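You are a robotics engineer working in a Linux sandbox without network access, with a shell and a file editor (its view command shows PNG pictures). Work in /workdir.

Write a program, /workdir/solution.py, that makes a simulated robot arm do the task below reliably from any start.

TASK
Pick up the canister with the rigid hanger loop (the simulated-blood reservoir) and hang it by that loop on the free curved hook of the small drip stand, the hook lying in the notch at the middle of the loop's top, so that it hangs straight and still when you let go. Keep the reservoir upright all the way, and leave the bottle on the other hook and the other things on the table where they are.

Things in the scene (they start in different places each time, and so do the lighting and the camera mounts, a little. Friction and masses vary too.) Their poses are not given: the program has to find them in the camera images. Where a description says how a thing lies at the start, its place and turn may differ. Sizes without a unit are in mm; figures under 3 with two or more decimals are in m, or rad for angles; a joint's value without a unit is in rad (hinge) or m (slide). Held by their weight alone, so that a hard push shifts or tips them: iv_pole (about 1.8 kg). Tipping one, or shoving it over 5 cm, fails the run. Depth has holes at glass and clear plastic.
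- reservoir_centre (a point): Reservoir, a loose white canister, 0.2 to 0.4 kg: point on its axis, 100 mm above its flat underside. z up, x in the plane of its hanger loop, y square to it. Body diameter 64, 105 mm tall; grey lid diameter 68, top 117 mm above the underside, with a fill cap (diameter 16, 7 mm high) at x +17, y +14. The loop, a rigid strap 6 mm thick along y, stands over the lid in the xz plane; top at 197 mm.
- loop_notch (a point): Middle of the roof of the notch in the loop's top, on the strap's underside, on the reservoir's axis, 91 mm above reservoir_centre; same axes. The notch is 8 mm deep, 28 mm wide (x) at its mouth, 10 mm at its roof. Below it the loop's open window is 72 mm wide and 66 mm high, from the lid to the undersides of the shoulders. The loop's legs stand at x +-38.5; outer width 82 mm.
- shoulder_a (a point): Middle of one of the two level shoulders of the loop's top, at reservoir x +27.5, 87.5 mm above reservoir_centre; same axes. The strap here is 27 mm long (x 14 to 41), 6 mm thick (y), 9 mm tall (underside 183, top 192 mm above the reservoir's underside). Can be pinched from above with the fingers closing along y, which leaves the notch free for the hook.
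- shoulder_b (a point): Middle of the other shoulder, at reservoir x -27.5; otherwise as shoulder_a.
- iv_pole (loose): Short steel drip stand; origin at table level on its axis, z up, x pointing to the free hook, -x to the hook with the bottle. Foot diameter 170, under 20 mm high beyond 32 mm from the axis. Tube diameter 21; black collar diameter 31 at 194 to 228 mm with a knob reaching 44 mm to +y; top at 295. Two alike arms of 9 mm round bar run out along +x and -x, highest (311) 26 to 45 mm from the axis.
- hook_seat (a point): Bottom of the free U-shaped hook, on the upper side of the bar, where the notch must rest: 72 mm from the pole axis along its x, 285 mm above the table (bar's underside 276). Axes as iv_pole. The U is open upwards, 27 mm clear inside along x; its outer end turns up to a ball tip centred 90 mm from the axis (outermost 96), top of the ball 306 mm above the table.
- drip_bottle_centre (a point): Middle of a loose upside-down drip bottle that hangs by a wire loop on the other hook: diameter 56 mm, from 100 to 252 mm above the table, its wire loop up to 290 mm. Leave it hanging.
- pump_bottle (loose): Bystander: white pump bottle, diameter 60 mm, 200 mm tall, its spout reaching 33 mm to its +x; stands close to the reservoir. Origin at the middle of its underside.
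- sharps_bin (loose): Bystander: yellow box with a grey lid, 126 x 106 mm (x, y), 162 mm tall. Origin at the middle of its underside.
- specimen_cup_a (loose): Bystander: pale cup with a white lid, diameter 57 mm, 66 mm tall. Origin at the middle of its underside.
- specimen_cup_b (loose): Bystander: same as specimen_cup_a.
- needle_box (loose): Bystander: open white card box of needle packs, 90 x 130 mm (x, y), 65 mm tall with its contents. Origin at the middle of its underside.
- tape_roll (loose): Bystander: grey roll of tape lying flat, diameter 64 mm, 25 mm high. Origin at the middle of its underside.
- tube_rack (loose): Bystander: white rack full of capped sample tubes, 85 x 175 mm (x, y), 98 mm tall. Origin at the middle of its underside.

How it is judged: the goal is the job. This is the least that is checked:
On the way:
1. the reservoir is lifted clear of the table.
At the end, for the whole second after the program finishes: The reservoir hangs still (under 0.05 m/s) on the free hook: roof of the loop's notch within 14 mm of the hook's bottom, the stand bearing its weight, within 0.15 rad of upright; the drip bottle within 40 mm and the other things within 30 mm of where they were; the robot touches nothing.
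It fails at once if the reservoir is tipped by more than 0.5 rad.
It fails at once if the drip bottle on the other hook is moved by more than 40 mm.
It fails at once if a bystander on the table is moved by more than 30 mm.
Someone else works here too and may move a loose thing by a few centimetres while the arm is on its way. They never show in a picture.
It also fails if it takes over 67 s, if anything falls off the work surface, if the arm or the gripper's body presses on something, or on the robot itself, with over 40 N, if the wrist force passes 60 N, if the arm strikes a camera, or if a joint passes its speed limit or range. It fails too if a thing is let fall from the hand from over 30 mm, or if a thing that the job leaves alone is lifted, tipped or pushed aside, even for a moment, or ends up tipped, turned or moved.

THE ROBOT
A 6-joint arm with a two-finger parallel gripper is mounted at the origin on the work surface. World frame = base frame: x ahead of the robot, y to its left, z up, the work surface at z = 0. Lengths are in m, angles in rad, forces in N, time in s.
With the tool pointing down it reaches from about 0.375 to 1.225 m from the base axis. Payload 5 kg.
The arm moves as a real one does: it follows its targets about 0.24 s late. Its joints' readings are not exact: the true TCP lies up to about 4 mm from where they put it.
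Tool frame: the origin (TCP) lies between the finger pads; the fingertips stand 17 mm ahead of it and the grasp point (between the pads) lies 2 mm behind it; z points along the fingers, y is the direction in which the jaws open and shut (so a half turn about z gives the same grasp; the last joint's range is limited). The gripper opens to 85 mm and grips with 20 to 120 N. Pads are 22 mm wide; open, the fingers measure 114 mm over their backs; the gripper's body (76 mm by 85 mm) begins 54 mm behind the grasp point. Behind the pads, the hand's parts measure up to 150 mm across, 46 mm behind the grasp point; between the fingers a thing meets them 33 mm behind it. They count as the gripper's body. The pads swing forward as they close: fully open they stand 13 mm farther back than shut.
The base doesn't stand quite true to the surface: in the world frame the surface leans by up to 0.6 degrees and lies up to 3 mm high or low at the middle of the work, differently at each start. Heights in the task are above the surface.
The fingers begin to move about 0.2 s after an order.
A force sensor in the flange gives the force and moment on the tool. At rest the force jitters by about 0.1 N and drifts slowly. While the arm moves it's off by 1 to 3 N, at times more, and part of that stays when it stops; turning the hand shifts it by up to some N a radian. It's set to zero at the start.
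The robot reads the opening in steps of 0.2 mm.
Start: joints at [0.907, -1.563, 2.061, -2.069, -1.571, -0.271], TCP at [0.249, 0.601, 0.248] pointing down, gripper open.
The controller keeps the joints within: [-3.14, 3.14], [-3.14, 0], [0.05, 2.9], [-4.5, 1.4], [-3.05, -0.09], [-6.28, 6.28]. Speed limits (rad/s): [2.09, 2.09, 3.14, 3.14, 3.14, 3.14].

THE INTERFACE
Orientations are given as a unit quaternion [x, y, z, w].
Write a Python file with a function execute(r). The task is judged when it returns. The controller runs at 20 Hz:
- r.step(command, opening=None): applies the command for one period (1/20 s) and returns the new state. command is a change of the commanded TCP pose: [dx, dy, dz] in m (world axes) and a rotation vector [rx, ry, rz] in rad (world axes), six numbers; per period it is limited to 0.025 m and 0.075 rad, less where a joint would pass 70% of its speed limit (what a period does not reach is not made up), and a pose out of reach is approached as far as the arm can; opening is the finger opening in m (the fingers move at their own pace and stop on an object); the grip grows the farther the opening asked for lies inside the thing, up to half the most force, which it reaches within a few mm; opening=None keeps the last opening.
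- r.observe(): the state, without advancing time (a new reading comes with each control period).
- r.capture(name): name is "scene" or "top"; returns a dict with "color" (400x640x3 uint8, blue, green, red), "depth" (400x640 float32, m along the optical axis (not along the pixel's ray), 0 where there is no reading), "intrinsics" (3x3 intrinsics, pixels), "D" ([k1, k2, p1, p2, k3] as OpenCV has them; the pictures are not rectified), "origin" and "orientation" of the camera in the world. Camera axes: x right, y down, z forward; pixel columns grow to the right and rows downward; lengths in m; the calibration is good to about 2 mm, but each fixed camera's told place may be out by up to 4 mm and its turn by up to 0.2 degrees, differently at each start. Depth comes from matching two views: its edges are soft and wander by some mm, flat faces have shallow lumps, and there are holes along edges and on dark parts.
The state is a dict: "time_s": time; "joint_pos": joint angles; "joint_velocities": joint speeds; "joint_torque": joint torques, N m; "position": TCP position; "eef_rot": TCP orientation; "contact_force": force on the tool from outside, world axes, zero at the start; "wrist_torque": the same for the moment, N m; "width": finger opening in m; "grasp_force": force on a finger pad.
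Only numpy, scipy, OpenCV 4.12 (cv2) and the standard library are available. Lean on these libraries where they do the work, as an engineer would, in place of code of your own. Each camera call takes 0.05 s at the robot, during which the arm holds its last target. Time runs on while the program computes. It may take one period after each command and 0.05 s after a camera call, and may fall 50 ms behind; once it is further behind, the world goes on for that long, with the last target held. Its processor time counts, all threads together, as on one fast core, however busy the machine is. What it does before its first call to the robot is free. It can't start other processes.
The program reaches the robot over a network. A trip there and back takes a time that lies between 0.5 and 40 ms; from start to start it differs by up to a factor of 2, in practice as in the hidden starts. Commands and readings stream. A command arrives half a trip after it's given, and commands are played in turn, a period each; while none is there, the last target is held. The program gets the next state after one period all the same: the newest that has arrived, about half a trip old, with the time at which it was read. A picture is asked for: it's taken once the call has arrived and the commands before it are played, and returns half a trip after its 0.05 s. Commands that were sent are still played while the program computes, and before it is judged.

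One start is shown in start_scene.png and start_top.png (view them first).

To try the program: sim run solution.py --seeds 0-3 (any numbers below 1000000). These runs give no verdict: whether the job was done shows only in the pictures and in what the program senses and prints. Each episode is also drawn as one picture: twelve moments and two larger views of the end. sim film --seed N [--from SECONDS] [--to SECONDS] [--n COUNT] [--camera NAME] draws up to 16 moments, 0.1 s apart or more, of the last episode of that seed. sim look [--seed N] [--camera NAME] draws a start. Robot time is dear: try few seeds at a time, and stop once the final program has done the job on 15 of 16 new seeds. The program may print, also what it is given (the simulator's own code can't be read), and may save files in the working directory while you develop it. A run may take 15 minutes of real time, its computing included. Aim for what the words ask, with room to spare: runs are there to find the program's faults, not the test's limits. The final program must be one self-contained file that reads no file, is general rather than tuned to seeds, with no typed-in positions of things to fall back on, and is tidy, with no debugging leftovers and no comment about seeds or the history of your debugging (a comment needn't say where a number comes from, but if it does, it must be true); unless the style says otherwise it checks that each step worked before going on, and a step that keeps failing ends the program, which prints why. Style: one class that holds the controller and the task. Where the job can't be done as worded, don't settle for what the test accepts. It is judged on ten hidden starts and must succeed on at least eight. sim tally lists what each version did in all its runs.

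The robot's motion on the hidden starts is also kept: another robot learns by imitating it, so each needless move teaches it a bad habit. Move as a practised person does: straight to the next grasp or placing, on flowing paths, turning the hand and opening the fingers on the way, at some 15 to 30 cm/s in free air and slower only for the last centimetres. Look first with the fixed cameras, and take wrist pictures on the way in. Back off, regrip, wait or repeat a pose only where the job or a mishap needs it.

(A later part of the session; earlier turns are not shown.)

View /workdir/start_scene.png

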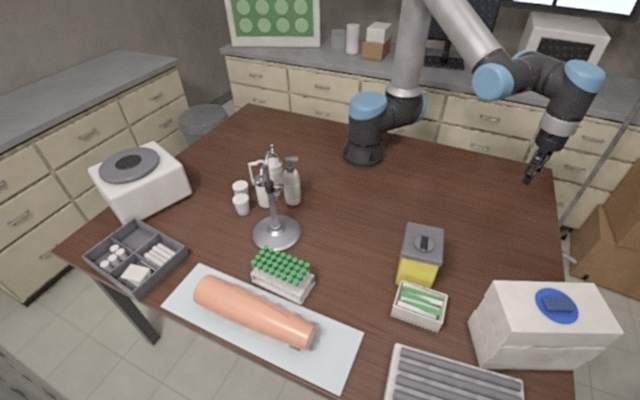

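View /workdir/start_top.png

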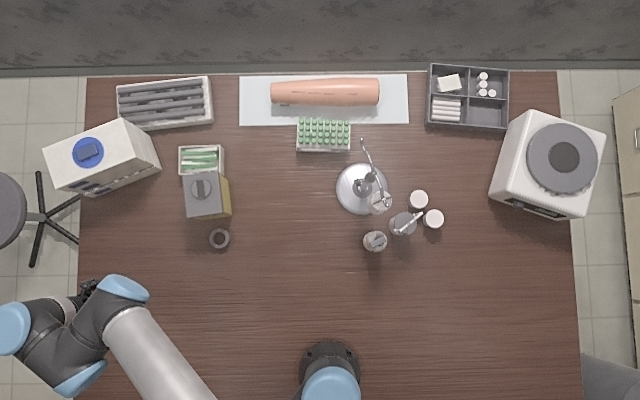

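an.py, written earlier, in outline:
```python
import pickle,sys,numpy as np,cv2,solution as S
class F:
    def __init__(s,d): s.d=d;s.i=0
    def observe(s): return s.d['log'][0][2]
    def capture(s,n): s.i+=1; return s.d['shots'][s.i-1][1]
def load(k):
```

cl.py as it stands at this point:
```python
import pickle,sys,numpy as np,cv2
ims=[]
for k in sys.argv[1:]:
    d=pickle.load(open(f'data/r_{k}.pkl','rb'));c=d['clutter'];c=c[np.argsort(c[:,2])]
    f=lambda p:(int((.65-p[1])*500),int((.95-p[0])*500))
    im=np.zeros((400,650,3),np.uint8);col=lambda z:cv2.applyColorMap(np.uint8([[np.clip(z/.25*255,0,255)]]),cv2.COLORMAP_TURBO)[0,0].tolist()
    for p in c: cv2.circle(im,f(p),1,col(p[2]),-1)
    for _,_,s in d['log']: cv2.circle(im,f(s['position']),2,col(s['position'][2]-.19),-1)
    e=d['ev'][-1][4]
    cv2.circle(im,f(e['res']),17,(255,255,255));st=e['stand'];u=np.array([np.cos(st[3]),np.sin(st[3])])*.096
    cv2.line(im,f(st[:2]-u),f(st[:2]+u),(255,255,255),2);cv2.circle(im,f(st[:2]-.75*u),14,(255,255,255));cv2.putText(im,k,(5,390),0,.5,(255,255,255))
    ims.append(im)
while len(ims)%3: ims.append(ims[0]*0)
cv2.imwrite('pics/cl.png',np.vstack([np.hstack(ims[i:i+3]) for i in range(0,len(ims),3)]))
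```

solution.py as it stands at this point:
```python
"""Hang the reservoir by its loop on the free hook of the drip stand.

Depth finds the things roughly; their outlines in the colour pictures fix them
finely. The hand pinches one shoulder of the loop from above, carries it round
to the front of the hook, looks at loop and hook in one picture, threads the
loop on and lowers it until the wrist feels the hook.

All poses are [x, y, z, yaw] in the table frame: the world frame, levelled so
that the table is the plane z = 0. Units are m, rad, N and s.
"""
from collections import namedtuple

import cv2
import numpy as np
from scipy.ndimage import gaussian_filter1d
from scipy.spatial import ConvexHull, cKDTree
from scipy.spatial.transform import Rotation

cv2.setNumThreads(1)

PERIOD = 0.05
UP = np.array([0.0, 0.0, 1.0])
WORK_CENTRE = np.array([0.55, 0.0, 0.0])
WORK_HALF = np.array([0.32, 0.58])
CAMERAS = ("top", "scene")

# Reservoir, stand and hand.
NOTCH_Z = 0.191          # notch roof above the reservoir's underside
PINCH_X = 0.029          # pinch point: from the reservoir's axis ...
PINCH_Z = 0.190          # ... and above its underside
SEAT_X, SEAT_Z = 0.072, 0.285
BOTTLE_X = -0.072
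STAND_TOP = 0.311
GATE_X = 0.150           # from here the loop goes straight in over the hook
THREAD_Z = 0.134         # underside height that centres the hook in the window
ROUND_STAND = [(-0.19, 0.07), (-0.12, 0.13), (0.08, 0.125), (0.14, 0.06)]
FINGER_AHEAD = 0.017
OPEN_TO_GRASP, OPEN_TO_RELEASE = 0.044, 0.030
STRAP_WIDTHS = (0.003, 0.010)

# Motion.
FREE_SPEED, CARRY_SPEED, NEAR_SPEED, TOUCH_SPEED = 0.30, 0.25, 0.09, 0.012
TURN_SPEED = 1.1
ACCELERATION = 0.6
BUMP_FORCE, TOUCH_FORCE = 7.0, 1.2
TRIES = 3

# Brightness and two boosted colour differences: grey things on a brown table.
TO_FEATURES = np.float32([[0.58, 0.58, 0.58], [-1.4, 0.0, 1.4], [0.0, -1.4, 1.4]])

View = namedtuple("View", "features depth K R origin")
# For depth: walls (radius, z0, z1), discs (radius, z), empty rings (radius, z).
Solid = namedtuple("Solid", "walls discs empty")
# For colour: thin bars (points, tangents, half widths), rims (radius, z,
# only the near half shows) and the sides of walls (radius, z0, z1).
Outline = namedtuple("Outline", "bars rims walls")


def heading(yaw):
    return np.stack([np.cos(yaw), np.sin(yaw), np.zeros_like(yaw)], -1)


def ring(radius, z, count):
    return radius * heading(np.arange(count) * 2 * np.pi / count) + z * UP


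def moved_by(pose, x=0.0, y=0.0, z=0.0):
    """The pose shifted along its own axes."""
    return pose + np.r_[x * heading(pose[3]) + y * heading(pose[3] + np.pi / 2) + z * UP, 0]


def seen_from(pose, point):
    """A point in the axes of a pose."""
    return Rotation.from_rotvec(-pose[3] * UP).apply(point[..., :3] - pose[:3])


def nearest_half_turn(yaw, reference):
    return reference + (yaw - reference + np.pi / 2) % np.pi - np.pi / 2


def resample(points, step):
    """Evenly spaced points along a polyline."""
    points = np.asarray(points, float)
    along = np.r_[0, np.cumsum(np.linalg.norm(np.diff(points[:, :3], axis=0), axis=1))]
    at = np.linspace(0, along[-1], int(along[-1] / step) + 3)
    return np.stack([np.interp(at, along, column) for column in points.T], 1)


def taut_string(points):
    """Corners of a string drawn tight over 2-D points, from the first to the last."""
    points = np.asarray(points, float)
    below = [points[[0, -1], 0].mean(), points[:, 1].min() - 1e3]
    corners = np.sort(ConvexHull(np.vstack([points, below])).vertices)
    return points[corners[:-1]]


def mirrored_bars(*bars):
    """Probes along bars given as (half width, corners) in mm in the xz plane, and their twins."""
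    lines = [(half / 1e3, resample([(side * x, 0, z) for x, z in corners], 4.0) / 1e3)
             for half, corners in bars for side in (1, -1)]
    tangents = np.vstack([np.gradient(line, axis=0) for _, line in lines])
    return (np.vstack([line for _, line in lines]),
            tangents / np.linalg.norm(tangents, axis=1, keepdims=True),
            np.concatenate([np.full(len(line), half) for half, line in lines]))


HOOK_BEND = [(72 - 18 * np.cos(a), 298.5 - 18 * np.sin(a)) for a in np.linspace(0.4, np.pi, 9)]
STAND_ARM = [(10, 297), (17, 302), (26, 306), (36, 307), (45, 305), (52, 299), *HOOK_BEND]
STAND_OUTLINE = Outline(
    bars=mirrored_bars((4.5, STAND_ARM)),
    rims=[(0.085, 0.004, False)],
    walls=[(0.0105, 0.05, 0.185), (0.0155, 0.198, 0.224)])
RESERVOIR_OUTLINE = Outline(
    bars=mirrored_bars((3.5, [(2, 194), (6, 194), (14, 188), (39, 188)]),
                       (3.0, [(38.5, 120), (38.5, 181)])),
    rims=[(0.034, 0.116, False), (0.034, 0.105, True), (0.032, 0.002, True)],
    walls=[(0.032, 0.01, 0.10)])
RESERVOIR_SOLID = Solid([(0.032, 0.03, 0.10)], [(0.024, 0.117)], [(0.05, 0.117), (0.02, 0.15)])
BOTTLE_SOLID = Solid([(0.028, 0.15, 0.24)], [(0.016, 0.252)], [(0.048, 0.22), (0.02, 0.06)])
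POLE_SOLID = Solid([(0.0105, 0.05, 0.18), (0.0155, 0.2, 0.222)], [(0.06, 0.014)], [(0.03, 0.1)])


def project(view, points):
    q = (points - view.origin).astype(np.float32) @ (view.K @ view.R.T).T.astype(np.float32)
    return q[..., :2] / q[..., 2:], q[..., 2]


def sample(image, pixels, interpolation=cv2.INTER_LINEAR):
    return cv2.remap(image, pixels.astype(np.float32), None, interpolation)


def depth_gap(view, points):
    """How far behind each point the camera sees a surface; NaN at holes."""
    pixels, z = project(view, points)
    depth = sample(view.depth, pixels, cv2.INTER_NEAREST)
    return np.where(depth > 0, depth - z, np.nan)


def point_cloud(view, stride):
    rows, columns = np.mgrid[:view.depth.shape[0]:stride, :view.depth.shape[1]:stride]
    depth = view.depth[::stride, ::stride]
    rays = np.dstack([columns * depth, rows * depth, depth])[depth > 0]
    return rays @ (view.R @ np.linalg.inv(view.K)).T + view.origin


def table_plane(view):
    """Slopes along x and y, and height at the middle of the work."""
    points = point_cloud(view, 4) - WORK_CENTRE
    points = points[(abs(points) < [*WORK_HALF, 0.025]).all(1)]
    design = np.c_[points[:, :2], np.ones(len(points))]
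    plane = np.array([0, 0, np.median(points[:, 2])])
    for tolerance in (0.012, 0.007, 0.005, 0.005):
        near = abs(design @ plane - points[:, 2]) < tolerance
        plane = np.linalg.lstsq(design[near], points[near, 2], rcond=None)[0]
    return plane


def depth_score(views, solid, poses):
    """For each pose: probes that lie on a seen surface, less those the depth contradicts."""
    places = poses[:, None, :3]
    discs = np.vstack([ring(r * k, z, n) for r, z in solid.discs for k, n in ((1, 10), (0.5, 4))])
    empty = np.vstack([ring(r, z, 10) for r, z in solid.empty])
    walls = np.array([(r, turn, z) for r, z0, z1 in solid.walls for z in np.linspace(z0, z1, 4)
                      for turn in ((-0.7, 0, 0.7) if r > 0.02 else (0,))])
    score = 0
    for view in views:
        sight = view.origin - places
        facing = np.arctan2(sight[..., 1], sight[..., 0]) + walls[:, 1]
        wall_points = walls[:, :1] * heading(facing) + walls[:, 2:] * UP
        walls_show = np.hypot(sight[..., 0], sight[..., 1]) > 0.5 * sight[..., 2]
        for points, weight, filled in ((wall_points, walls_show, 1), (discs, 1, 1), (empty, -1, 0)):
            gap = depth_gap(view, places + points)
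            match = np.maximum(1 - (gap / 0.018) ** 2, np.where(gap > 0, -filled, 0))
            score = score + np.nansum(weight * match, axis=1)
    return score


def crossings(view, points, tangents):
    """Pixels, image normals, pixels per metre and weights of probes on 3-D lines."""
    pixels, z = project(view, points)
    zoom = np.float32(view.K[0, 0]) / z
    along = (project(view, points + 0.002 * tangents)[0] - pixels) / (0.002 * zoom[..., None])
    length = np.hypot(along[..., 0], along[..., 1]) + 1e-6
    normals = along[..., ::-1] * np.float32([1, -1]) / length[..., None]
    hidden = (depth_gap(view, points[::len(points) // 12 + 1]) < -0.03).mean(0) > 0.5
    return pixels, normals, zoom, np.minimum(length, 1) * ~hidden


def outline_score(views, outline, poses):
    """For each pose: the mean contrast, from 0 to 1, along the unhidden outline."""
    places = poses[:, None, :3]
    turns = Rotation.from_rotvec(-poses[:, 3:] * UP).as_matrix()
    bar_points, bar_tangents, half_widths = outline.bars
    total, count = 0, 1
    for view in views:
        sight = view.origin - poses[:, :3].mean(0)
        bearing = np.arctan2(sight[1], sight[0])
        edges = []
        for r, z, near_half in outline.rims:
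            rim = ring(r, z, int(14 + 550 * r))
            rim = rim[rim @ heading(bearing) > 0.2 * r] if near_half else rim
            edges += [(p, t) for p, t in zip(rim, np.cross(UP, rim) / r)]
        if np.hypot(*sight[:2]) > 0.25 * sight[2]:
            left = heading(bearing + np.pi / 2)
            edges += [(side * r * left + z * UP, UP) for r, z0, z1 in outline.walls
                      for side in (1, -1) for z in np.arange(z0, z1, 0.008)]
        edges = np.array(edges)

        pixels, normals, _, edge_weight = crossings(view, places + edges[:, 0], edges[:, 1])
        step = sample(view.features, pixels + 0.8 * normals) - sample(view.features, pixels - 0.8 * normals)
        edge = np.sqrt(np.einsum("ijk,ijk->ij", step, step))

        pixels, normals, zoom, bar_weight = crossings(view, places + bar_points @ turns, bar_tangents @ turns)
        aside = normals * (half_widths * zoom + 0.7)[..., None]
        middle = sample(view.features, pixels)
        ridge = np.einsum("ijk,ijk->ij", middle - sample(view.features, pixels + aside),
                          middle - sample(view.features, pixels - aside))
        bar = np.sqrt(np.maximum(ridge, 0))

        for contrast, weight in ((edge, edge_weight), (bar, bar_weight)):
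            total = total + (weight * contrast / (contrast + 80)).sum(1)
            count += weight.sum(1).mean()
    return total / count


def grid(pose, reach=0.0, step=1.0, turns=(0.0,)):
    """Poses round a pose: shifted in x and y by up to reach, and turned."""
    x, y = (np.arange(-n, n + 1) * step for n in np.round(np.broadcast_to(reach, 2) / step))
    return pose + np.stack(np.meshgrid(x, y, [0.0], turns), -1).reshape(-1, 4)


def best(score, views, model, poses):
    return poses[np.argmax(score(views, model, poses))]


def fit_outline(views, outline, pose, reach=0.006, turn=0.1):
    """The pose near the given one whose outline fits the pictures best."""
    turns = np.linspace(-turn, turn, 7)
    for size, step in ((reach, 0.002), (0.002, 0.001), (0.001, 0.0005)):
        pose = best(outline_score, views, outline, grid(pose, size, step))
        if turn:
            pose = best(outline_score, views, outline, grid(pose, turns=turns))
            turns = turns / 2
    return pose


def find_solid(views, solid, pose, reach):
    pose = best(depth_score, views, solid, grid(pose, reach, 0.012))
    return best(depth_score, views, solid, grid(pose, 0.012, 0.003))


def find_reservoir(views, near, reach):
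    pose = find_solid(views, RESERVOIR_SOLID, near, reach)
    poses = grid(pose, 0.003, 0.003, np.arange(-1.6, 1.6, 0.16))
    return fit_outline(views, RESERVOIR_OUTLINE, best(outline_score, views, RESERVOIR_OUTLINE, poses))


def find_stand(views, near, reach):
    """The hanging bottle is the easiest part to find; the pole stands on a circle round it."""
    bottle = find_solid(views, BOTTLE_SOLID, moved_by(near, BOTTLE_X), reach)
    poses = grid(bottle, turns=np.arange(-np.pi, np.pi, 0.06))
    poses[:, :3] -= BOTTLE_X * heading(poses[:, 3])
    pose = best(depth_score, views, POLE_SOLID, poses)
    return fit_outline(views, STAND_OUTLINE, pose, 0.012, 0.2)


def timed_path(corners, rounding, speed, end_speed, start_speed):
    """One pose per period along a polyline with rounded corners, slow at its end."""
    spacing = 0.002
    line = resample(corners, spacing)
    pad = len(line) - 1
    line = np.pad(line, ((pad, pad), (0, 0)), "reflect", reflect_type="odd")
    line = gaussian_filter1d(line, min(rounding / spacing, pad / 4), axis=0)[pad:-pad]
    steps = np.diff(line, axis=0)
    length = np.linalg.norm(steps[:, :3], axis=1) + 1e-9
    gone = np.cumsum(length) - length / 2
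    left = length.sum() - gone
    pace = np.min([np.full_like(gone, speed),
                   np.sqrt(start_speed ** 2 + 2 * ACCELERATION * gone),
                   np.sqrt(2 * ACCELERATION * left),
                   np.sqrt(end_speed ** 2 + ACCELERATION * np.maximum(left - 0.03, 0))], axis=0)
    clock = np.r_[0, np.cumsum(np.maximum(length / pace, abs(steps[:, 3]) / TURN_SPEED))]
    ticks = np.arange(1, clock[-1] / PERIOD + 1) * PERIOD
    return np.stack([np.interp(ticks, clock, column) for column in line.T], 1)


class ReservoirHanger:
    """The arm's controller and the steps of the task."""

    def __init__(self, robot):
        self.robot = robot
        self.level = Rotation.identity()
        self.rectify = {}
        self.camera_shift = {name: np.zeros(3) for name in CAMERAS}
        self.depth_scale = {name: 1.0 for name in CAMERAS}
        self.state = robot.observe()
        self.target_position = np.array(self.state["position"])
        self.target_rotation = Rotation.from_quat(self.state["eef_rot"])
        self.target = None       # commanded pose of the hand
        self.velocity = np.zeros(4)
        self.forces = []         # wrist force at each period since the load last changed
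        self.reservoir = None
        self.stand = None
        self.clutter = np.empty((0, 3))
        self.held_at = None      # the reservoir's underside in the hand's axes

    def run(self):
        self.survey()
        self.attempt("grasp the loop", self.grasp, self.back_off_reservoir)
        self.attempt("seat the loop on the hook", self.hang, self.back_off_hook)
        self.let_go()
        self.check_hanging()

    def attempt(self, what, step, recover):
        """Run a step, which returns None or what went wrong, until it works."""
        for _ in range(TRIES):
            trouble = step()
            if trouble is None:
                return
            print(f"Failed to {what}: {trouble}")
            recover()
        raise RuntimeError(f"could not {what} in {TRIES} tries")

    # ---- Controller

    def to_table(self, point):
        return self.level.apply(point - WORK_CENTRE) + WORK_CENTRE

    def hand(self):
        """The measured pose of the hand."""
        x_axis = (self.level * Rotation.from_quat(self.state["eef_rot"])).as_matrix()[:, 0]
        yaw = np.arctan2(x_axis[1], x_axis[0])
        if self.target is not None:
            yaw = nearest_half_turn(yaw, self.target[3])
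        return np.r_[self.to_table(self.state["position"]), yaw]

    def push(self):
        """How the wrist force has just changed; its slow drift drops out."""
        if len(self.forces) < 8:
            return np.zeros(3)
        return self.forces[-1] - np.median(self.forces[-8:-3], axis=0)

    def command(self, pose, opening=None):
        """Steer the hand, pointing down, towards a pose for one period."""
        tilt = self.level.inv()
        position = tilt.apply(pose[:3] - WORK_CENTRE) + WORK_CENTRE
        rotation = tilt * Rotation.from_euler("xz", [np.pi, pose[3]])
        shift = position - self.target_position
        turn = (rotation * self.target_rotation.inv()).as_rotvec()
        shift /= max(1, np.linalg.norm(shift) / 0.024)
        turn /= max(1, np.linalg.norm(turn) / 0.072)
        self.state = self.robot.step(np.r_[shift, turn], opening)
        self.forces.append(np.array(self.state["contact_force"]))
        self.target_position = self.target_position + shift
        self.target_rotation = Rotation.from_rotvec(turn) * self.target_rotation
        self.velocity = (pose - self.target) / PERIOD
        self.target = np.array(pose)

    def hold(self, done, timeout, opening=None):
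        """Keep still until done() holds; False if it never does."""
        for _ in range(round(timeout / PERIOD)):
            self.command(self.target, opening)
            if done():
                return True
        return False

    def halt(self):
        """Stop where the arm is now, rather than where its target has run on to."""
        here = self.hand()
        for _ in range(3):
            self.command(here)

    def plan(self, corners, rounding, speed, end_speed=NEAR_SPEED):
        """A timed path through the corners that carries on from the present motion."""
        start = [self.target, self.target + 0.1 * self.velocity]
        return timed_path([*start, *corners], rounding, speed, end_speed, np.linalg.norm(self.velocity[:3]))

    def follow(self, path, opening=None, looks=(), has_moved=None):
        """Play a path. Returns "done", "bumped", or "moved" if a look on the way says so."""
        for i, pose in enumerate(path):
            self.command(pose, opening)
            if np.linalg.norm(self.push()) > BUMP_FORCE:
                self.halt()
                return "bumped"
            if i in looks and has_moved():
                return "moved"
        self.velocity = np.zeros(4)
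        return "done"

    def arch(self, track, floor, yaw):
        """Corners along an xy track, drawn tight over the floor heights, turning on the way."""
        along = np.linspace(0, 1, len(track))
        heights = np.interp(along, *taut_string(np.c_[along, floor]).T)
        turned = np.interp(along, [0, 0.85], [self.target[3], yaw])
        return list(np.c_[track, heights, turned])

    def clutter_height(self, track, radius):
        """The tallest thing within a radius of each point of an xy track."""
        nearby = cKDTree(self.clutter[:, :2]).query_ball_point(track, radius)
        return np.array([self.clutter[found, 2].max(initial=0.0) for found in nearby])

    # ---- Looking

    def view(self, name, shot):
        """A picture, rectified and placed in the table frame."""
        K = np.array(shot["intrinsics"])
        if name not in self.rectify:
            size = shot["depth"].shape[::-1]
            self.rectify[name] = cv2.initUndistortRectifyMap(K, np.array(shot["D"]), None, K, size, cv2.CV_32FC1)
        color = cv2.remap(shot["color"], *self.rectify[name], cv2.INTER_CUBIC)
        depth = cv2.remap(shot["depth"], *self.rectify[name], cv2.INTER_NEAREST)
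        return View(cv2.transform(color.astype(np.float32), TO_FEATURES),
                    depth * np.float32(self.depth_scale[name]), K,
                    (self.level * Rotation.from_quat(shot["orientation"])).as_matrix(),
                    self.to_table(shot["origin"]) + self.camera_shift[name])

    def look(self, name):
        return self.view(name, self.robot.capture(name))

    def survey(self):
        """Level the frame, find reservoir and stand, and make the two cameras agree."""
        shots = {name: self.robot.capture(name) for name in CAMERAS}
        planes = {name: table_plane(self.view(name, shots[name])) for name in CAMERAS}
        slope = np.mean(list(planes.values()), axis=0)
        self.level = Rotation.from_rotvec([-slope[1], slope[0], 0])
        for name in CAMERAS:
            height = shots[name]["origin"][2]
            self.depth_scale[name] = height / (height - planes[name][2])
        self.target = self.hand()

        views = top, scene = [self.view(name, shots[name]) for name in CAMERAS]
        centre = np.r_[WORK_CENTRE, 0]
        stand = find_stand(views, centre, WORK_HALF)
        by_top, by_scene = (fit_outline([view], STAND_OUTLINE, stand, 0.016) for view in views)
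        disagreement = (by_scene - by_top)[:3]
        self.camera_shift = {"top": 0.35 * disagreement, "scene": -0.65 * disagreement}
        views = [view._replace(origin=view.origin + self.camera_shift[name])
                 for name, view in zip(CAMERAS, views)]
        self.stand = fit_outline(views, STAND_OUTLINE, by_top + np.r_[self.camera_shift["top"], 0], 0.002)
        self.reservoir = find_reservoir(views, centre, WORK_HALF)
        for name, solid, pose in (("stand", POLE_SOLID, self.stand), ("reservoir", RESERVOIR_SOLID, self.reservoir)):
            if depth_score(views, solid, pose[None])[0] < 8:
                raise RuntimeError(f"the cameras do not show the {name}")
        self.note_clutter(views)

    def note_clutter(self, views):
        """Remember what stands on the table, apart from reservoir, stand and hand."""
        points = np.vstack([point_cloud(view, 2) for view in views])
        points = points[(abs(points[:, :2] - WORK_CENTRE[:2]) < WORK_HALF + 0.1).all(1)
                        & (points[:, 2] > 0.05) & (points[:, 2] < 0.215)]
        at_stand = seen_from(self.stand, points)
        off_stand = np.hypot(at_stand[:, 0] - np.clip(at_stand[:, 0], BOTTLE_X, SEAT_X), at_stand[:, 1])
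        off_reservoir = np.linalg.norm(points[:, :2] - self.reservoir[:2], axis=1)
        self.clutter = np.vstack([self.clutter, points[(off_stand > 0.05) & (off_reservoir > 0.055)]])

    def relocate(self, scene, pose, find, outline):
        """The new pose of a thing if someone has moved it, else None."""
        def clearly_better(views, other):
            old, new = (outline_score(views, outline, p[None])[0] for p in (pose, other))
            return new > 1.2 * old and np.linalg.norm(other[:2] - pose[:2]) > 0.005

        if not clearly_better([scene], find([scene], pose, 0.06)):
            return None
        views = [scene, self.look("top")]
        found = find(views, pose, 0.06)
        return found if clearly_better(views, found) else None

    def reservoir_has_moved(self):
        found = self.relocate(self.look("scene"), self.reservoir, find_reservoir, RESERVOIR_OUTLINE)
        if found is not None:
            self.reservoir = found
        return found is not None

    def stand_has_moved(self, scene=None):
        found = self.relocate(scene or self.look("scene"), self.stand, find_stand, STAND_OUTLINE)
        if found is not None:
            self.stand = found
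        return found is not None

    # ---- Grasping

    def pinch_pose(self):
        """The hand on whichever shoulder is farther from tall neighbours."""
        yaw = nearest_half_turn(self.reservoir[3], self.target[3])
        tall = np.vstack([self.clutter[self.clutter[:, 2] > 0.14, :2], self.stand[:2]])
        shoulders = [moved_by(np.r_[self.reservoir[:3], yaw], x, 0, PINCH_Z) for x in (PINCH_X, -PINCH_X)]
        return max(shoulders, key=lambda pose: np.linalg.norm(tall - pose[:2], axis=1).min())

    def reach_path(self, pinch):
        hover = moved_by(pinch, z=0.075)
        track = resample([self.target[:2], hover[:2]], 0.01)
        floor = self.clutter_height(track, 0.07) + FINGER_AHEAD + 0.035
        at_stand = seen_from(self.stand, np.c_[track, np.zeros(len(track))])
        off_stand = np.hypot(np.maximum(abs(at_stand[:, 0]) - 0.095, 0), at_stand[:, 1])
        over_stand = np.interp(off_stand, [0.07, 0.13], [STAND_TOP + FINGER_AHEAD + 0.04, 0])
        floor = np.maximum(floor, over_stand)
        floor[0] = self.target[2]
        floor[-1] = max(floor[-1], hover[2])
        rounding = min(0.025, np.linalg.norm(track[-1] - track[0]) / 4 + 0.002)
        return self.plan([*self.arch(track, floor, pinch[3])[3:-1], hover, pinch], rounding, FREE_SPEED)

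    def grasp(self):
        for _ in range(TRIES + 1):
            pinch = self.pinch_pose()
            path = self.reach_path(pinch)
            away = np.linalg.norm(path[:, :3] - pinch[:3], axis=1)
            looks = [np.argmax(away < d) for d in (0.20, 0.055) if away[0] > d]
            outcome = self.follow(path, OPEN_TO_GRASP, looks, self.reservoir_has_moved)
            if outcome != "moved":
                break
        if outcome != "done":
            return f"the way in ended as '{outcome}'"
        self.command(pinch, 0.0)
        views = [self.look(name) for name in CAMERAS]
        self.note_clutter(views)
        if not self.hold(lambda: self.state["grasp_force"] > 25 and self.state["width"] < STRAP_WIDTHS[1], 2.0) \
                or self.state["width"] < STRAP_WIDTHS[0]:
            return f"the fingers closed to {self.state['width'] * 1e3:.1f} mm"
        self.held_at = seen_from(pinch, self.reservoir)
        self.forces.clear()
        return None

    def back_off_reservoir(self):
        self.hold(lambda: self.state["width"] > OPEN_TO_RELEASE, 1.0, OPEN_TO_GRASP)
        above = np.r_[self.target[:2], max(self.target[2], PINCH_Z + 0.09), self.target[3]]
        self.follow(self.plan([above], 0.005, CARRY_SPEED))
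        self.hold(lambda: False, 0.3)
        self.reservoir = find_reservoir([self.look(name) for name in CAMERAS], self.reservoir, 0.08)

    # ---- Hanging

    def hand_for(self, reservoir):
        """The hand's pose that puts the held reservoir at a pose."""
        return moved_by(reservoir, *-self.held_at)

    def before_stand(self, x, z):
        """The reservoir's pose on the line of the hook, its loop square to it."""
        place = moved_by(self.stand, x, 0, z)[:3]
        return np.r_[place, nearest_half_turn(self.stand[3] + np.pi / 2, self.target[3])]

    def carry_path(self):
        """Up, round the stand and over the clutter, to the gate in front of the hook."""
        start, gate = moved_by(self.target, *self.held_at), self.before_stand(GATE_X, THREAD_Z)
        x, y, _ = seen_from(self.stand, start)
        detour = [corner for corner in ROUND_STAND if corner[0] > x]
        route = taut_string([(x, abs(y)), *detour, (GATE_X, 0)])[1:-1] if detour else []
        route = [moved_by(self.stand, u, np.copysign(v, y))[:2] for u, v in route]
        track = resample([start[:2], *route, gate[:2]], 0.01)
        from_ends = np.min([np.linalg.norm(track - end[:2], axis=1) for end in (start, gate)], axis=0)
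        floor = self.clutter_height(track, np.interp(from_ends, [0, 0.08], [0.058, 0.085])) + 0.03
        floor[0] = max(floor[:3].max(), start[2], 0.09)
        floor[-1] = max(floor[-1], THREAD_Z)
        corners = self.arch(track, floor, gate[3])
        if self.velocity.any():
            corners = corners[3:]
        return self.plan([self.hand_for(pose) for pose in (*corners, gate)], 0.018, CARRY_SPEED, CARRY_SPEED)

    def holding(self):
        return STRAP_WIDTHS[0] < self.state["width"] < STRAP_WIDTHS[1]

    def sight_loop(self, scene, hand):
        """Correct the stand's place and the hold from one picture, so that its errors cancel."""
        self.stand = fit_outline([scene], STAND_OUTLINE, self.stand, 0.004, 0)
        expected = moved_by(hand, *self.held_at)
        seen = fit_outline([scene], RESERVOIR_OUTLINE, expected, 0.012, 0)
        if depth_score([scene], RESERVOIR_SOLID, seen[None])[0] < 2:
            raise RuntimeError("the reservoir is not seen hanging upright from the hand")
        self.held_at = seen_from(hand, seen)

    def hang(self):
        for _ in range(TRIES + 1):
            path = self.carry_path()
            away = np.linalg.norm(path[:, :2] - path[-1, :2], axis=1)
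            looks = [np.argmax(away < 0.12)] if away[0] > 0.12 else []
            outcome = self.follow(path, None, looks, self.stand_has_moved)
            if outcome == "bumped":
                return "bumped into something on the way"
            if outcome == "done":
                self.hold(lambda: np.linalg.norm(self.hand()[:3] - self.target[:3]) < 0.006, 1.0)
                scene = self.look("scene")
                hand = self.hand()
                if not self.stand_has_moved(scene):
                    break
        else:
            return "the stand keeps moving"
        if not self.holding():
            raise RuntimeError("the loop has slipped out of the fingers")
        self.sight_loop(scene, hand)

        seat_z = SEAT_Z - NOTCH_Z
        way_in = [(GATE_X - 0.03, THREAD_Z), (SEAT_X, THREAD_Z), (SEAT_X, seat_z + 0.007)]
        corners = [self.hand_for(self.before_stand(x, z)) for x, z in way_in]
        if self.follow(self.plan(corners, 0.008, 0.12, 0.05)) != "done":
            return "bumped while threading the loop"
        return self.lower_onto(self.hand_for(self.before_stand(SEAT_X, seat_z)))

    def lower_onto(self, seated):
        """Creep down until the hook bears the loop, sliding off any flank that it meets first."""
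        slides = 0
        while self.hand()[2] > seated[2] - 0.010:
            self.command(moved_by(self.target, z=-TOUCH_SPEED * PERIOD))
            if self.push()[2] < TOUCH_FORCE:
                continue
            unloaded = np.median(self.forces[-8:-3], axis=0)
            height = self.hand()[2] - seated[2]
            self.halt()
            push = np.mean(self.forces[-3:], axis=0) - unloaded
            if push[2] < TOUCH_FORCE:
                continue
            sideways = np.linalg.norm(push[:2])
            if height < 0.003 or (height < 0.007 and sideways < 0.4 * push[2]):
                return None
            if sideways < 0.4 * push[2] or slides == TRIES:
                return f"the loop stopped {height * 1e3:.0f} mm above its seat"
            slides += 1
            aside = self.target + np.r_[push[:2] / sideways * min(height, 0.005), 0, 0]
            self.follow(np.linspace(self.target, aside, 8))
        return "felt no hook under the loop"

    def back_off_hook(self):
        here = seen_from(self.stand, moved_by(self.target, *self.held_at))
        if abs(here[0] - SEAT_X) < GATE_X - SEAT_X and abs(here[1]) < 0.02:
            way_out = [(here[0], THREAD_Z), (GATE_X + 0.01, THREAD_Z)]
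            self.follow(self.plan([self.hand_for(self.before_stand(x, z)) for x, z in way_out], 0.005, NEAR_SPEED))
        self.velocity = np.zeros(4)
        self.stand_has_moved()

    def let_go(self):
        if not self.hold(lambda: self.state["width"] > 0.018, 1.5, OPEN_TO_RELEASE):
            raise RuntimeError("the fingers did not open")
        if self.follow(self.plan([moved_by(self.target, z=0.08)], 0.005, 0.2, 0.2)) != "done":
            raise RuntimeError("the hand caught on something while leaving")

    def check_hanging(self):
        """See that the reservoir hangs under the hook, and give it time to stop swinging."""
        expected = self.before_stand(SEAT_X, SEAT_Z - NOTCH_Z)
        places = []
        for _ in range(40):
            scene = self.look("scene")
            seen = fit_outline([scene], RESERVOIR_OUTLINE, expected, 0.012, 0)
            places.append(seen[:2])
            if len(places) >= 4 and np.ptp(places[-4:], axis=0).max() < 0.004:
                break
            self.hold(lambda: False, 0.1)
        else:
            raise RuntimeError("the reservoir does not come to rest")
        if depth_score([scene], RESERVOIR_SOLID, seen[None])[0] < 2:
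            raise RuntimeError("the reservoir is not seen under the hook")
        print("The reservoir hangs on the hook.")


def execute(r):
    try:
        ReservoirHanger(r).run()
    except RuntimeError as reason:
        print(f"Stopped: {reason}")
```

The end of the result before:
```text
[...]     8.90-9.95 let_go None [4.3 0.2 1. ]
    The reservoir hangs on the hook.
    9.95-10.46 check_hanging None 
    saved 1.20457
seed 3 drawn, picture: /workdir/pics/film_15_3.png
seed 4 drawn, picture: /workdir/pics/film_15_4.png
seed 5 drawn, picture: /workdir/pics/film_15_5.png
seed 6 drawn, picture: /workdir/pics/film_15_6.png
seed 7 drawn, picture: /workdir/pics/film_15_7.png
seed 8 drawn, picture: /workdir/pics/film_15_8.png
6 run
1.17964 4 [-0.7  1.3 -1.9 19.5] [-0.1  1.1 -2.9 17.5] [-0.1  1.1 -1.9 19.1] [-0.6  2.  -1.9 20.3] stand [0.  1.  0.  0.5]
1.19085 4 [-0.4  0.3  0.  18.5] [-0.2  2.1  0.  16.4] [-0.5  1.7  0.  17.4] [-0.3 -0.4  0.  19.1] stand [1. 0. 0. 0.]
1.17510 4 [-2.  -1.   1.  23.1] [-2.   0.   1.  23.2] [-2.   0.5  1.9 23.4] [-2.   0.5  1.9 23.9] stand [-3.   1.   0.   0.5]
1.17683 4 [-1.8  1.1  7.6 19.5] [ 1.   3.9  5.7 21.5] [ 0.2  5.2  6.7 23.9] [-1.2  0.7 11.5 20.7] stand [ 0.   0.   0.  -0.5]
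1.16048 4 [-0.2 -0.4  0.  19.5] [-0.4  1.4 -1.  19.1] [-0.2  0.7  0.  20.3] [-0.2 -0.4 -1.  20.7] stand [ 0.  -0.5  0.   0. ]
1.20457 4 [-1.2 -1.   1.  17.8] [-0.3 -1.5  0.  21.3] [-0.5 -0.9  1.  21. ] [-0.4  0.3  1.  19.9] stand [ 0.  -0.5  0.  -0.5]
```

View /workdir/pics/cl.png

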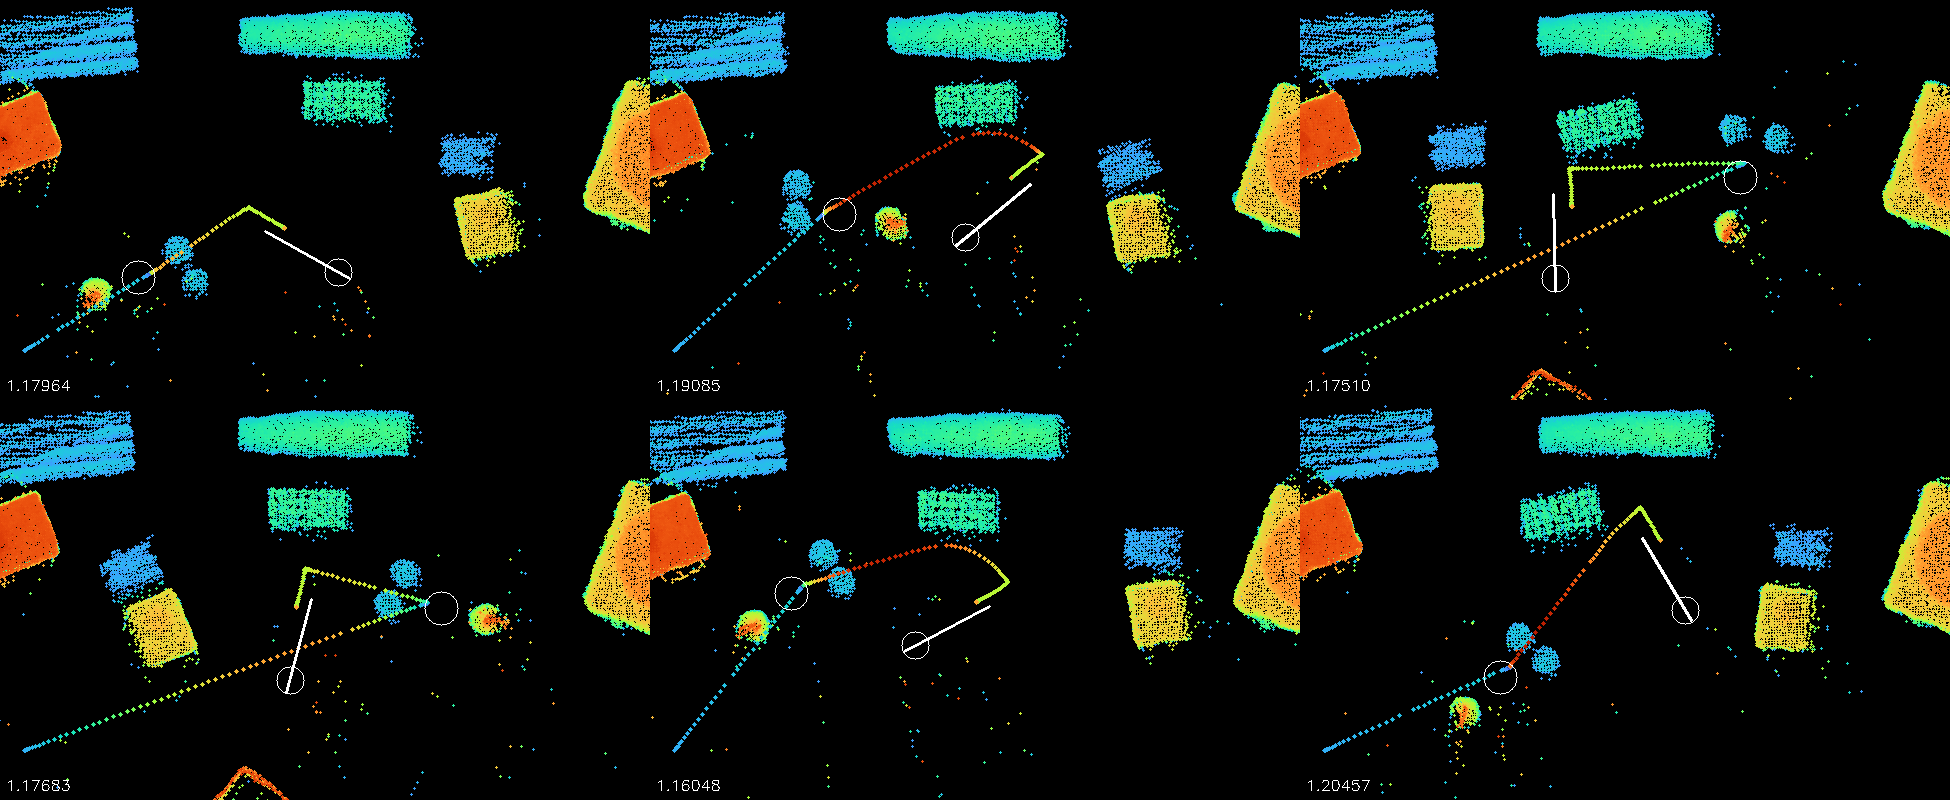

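```bash
cd /workdir; cat > df.py <<'E'
import pickle,sys,numpy as np,cv2
ims=[]
for k in sys.argv[1:]:
    d=pickle.load(open(f'data/r_{k}.pkl','rb'));a=d['shots'][1][1]['color'];b=d['shots'][-1][1]['color']
    g=lambda i:cv2.cvtColor(i,cv2.COLOR_BGR2GRAY)
    im=np.dstack([g(b),g(b),g(a)])[100:360,120:560].copy();cv2.putText(im,k,(5,15),0,.5,(0,255,0));ims.append(im)
while len(ims)%4: ims.append(ims[0]*0)
cv2.imwrite('pics/df.png',np.vstack([np.hstack(ims[i:i+4]) for i in range(0,len(ims),4)]))
E
python3 df.py $(ls data | grep r_ | sed 's/r_//;s/.pkl//')
```

View /workdir/pics/df.png

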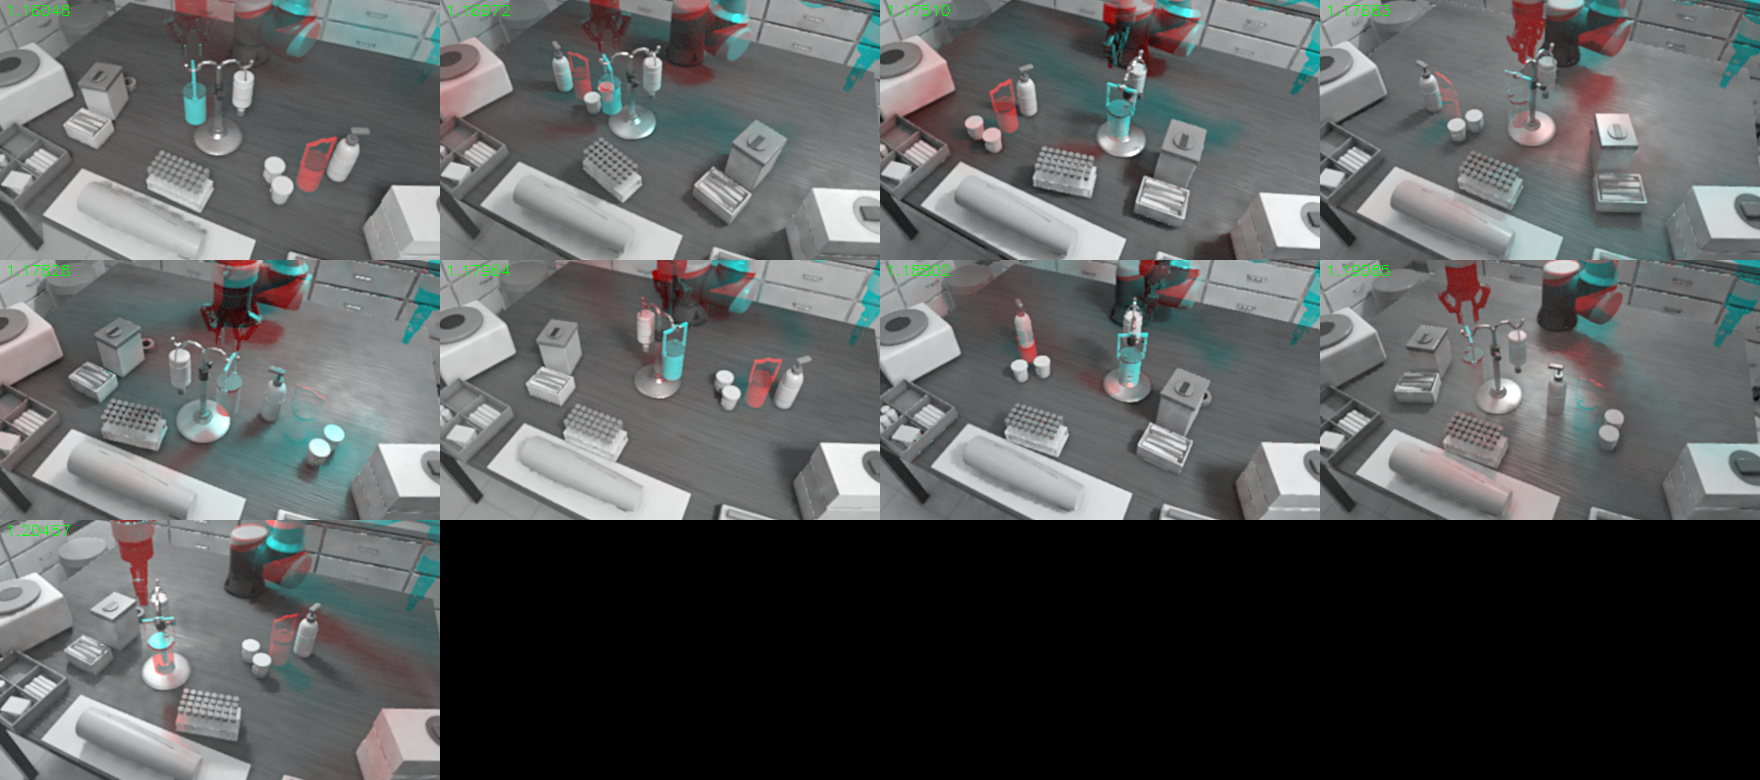

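```bash
cd /workdir; python3 - <<'E'
s=open('solution.py').read()
def rep(a,b):
    global s
    assert s.count(a)==1,a
    s=s.replace(a,b)
rep('''        self.clutter = np.vstack([self.clutter, points[(off_stand > 0.05) & (off_reservoir > 0.055)]])
''','''        points = points[(off_stand > 0.05) & (off_reservoir > 0.058)]
        # Soft depth edges leave lone points in mid-air.
        crowded = cKDTree(points).query(points, [6], distance_upper_bound=0.011)[0][:, 0] < np.inf
        self.clutter = np.vstack([self.clutter, points[crowded]])
''')
rep('''        at_stand = seen_from(self.stand, points)
        off_stand = np.hypot(at_stand[:, 0] - np.clip(at_stand[:, 0], BOTTLE_X, SEAT_X), at_stand[:, 1])
''','')
rep("(off_stand > 0.05)","(self.off_stand(points) > 0.05)")
rep('''    def clutter_height(''','''    def off_stand(self, points):
        """Horizontal distance of points from the line between the stand's two hooks."""
        x, y = ((points[:, :2] - self.stand[:2]) @ heading(self.stand[3] + np.array([0, np.pi / 2]))[:, :2].T).T
        return np.hypot(np.maximum(abs(x) - SEAT_X, 0), y)

    def clutter_height(''')
a=s.index('    def relocate');b=s.index('    def reach_path')
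s=s[:a]+'''    def relocate(self, views, pose, find, solid, outline):
        """The new pose of a thing if someone has moved it, else None.

        The arm often hides things from above, so the top camera is only asked
        when the scene camera alone sees a change or sees too little.
        """
        def elsewhere(views):
            found = find(views, pose, 0.06)
            old, new = (outline_score(views, outline, p[None])[0] for p in (pose, found))
            if new > 1.2 * old and np.linalg.norm(found[:2] - pose[:2]) > 0.005:
                return found
            return None

        views = views or [self.look("scene")]
        found = elsewhere(views)
        if len(views) == 1 and (found is not None or not shows(views, solid, pose)):
            found = elsewhere([*views, self.look("top")])
        return found

    def reservoir_has_moved(self, views=None):
        found = self.relocate(views, self.reservoir, find_reservoir, RESERVOIR_SOLID, RESERVOIR_OUTLINE)
        if found is not None:
            print("The reservoir has been moved.")
            self.reservoir = found
        return found is not None

    def stand_has_moved(self, views=None):
        found = self.relocate(views, self.stand, find_stand, POLE_SOLID, STAND_OUTLINE)
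        if found is not None:
            print("The stand has been moved.")
            self.stand = found
        return found is not None

    # ---- Grasping

    def pinch_pose(self):
        """The hand on whichever shoulder leaves more room to the fingers and the hand's body."""
        tall = self.clutter[self.clutter[:, 2] > 0.14, :2]

        def room(pose):
            body = np.array([moved_by(pose, y=y) for y in (-0.04, 0, 0.04)])
            return min(np.linalg.norm(tall - pose[:2], axis=1).min(initial=1.0) - 0.03,
                       self.off_stand(body).min() - 0.07)

        loop = np.r_[self.reservoir[:3], nearest_half_turn(self.reservoir[3], self.target[3])]
        return max((moved_by(loop, x, 0, PINCH_Z) for x in (PINCH_X, -PINCH_X)), key=room)

'''+s[b:]
rep('''        at_stand = seen_from(self.stand, np.c_[track, np.zeros(len(track))])
        off_stand = np.hypot(np.maximum(abs(at_stand[:, 0]) - 0.095, 0), at_stand[:, 1])
        over_stand = np.interp(off_stand, [0.07, 0.13], [STAND_TOP + FINGER_AHEAD + 0.04, 0])
        floor = np.maximum(floor, over_stand)
''','''        floor[self.off_stand(track) < 0.13] = STAND_TOP + FINGER_AHEAD + 0.04
''')
rep('''        self.note_clutter(views)
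        if not self.hold(lambda: self.state["grasp_force"] > 25 and self.state["width"] < STRAP_WIDTHS[1], 2.0) \\
                or self.state["width"] < STRAP_WIDTHS[0]:
''','''        if self.reservoir_has_moved(views):
            return "the loop is no longer between the fingers"
        self.command(pinch)
        self.stand_has_moved(views)
        self.command(pinch)
        self.note_clutter(views)
        if not self.hold(lambda: self.state["grasp_force"] > 25 and self.holding(), 1.0):
''')
rep('''    def holding(self):
        return STRAP_WIDTHS[0] < self.state["width"] < STRAP_WIDTHS[1]

''','')
rep('''    def grasp(self):''','''    def holding(self):
        return STRAP_WIDTHS[0] < self.state["width"] < STRAP_WIDTHS[1]

    def grasp(self):''')
rep('''def crossings(''','''def shows(views, solid, pose):
    return depth_score(views, solid, pose[None])[0] > 5


def crossings(''')
rep('''        for name, solid, pose in (("stand", POLE_SOLID, self.stand), ("reservoir", RESERVOIR_SOLID, self.reservoir)):
            if depth_score(views, solid, pose[None])[0] < 8:
                raise RuntimeError(f"the cameras do not show the {name}")
''','''        if not shows(views, POLE_SOLID, self.stand):
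            raise RuntimeError("the cameras do not show the stand")
        if not shows(views, RESERVOIR_SOLID, self.reservoir):
            raise RuntimeError("the cameras do not show the reservoir")
''')
s=s.replace("if depth_score([scene], RESERVOIR_SOLID, seen[None])[0] < 2:","if not shows([scene], RESERVOIR_SOLID, seen):")
rep("looks = [np.argmax(away < 0.12)] if away[0] > 0.12 else []","looks = [np.argmax(away < d) for d in (0.25, 0.10) if away[0] > d + 0.05]")
rep("self.stand_has_moved(scene):","self.stand_has_moved([scene]):")
rep("height < 0.007 and","height < 0.006 and")
open('solution.py','w').write(s)
E
cat > st.py <<'E'
from an import *
import glob,time,copy
rng=np.random.default_rng(0)
for f in sorted(glob.glob('data/r_*.pkl')):
    k=f[7:-4];d,h=load(k);r0,s0=h.reservoir.copy(),h.stand.copy()
    # survey under extra calibration error
    worst=0
    for t in range(4):
        d2=dict(d,shots=[(n,dict(c,origin=c['origin']+rng.uniform(-.005,.005,3)),0,0) for n,c,_,_ in d['shots'][:2]])
        g=S.ReservoirHanger(F(d2));g.survey()
        e=(g.reservoir-g.stand)-(r0-s0);ey=[S.nearest_half_turn(g.reservoir[3],r0[3])-r0[3],g.stand[3]-s0[3]]
        worst=np.maximum(worst,np.abs(np.r_[e[:2]*1e3,np.degrees(ey)]))
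    print(k,'survey worst',worst)
    for n,sh in (('top',d['shots'][0][1]),('scene',d['shots'][1][1])):
        v=h.view(n,sh);print('   only',n,(S.find_reservoir([v],np.r_[S.WORK_CENTRE,0],S.WORK_HALF)-r0)[:2]*1e3,end='')
    print()
    g=[e for e in d['ev'] if e[0]=='grasp'][-1][2]; sl=[e for e in d['ev'] if e[0]=='sight_loop'][-1][2]
    for i,(n,sh,_,st) in enumerate(d['shots'][:sl]):
        if n!='scene' or i<2: continue
        v=h.view(n,sh)
        for name,p0,find,ol,so in ([('res',r0,S.find_reservoir,S.RESERVOIR_OUTLINE,S.RESERVOIR_SOLID)] if i<g else [])+([('stand',s0,S.find_stand,S.STAND_OUTLINE,S.POLE_SOLID)] if i>=g-1 else []):
            sc=lambda p:S.outline_score([v],ol,p[None])[0]
            W=0;R=9
            for t in range(6):
                a=rng.uniform(0,7);p=p0+np.r_[rng.uniform(.015,.05)*S.heading(a),rng.uniform(-.3,.3)];q=find([v],p,.06);e=q-p0;e[3]=S.nearest_half_turn(q[3],p0[3])-p0[3]
                W=np.maximum(W,abs(e*U));R=min(R,sc(q)/sc(p))
            print('      t%.1f'%st['time_s'],name,W[[0,1,3]],'minratio %.2f still %.2f depth %.0f'%(R,sc(find([v],p0,.06))/sc(p0),S.depth_score([v],so,p0[None])[0]))
E
OPENBLAS_NUM_THREADS=1 python3 st.py
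```

```text
1.16048 survey worst [1.8 2.3 3.3 2.5]
   only top [ 3.5 -4. ]   only scene [-0.5  0. ]
      t1.3 res [0.6 0.2 1. ] minratio 4.55 still 1.00 depth 24
      t2.1 res [0.6 0.2 1.1] minratio 1.87 still 1.00 depth 24
      t2.8 res [0.4 0.3 1.3] minratio 2.24 still 1.01 depth 22
      t2.8 stand [0.3 0.5 0.6] minratio 2.95 still 1.00 depth 15
      t5.4 stand [3.7 1.1 1.2] minratio 3.53 still 1.00 depth 8
      t6.4 stand [0.3 0.4 0.7] minratio 3.21 still 1.01 depth 14
1.16972 survey worst [1.8 0.9 3.  0.4]
   only top [-0.5  0.5]   only scene [0. 0.]
      t3.0 res [0.9 0.5 0.6] minratio 2.35 still 1.00 depth 19
      t3.7 res [0.4 0.3 0.3] minratio 2.65 still 1.00 depth 19
      t4.6 res [2.3 1.5 6.9] minratio 1.58 still 1.00 depth 17
      t4.6 stand [0.8 0.6 0.8] minratio 2.78 still 1.00 depth 16
      t5.5 stand [0.5 0.7 0.6] minratio 3.48 still 1.00 depth 17
      t6.9 stand [0.7 0.4 0.9] minratio 3.84 still 1.00 depth 17
      t7.9 stand [0.6 0.7 1. ] minratio 3.27 still 1.00 depth 17
1.17510 survey worst [1.3 1.9 0.1 0.1]
   only top [-1.5  1. ]   only scene [1.5 0.5]
      t3.2 res [2.  0.3 1.7] minratio 2.54 still 1.05 depth 21
      t4.0 res [1.7 0.5 0.6] minratio 2.94 still 1.02 depth 20
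      t4.7 res [2.  0.3 1.7] minratio 3.09 still 1.05 depth 23
      t4.7 stand [0.4 0.4 0.6] minratio 2.14 still 1.01 depth 18
      t6.7 stand [0.7 0.7 0.4] minratio 3.40 still 1.01 depth 18
      t7.6 stand [2.8 0.2 0.9] minratio 2.14 still 1.00 depth 6
1.17683 survey worst [0.6 0.7 0.5 0. ]
   only top [ 0.5 -0.5]   only scene [0. 0.]
      t3.0 res [0.6 3.  3.3] minratio 2.79 still 1.01 depth 18
      t3.7 res [0.8 3.6 4. ] minratio 2.57 still 1.01 depth 17
      t4.5 res [2.  4.2 5.2] minratio 1.71 still 1.11 depth 17
      t4.5 stand [1.4 0.5 0.4] minratio 2.71 still 1.00 depth 17
      t6.1 stand [0.9 0.7 0.7] minratio 2.41 still 1.01 depth 18
      t7.0 stand [0.6 2.1 8.1] minratio 2.34 still 1.00 depth 16
1.17828 survey worst [0.2 1.1 1.  0.3]
   only top [0.5 1.5]   only scene [1. 0.]
      t1.1 res [ 4.4  1.5 27.3] minratio 2.85 still 1.03 depth 20
      t1.9 res [1.3 0.4 2.5] minratio 3.36 still 1.05 depth 23
      t2.8 res [1.6 0.8 0.9] minratio 2.42 still 1.08 depth 23
      t2.8 stand [0.6 0.3 0.5] minratio 3.08 still 1.00 depth 19
      t4.7 stand [0.3 0.4 0.5] minratio 3.55 still 1.00 depth 19
      t6.0 stand [0.5 0.2 0.5] minratio 2.65 still 1.00 depth 18
1.17964 survey worst [0.5 0.3 0.5 0.1]
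   only top [-2.5  3. ]   only scene [-2.  -0.5]
      t0.8 res [2.  0.7 0.6] minratio 3.15 still 1.03 depth 23
      t1.7 res [1.5 0.8 0.6] minratio 2.70 still 1.02 depth 24
      t2.4 res [2.9 1.2 2.6] minratio 3.12 still 1.05 depth 23
      t2.4 stand [0.2 1.1 0.4] minratio 2.52 still 1.00 depth 18
      t4.2 stand [0.7 0.7 0.6] minratio 2.55 still 1.00 depth 18
      t5.1 stand [0.8 1.  0.6] minratio 2.01 still 1.00 depth 17
1.18802 survey worst [1.  1.5 2.9 0. ]
   only top [ 0.5 -0.5]   only scene [-0.5  2.5]
      t3.0 res [1.6 3.9 2.5] minratio 1.85 still 1.09 depth 22
      t3.7 res [1.5 6.5 7. ] minratio 2.84 still 1.08 depth 22
      t4.6 res [ 2.2  3.6 15.1] minratio 1.76 still 1.07 depth 22
      t4.6 stand [2.4 3.4 7.2] minratio 1.93 still 1.08 depth 17
      t5.4 stand [0.9 3.5 3.7] minratio 1.71 still 1.01 depth 17
      t7.9 stand [1.5 3.2 7.8] minratio 2.52 still 1.10 depth 17
      t8.9 stand [1.5 3.5 8.5] minratio 1.47 still 1.16 depth 7
1.19085 survey worst [1.2 1.8 3.9 1.1]
   only top [ 1.  -3.5]   only scene [-0.5  1. ]
      t1.3 res [0.7 1.3 6.8] minratio 2.09 still 1.11 depth 21
      t2.1 res [0.7 1.4 5.3] minratio 3.14 still 1.11 depth 21
      t2.9 res [1.2 1.4 7.4] minratio 2.44 still 1.04 depth 21
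      t2.9 stand [1.1 0.6 1. ] minratio 2.33 still 1.00 depth 16
      t5.7 stand [2.  1.4 2.6] minratio 2.54 still 0.99 depth 11
      t6.9 stand [0.6 0.7 1.5] minratio 2.52 still 1.01 depth 16
1.20457 survey worst [0.5 5.7 3.3 0.4]
   only top [0.  1.5]   only scene [-0.5 -3.5]
      t1.3 res [0.4 3.8 3.1] minratio 3.86 still 1.45 depth 20
      t2.1 res [0.7 3.8 3.1] minratio 2.66 still 1.48 depth 23
      t2.9 res [0.4 3.7 2.5] minratio 2.11 still 1.41 depth 24
      t2.9 stand [2.  2.  3.9] minratio 2.96 still 0.99 depth 16
      t5.5 stand [1.4 2.1 4.2] minratio 1.96 still 1.00 depth 16
      t6.5 stand [2.2 2.4 3.8] minratio 1.85 still 1.03 depth 5
```

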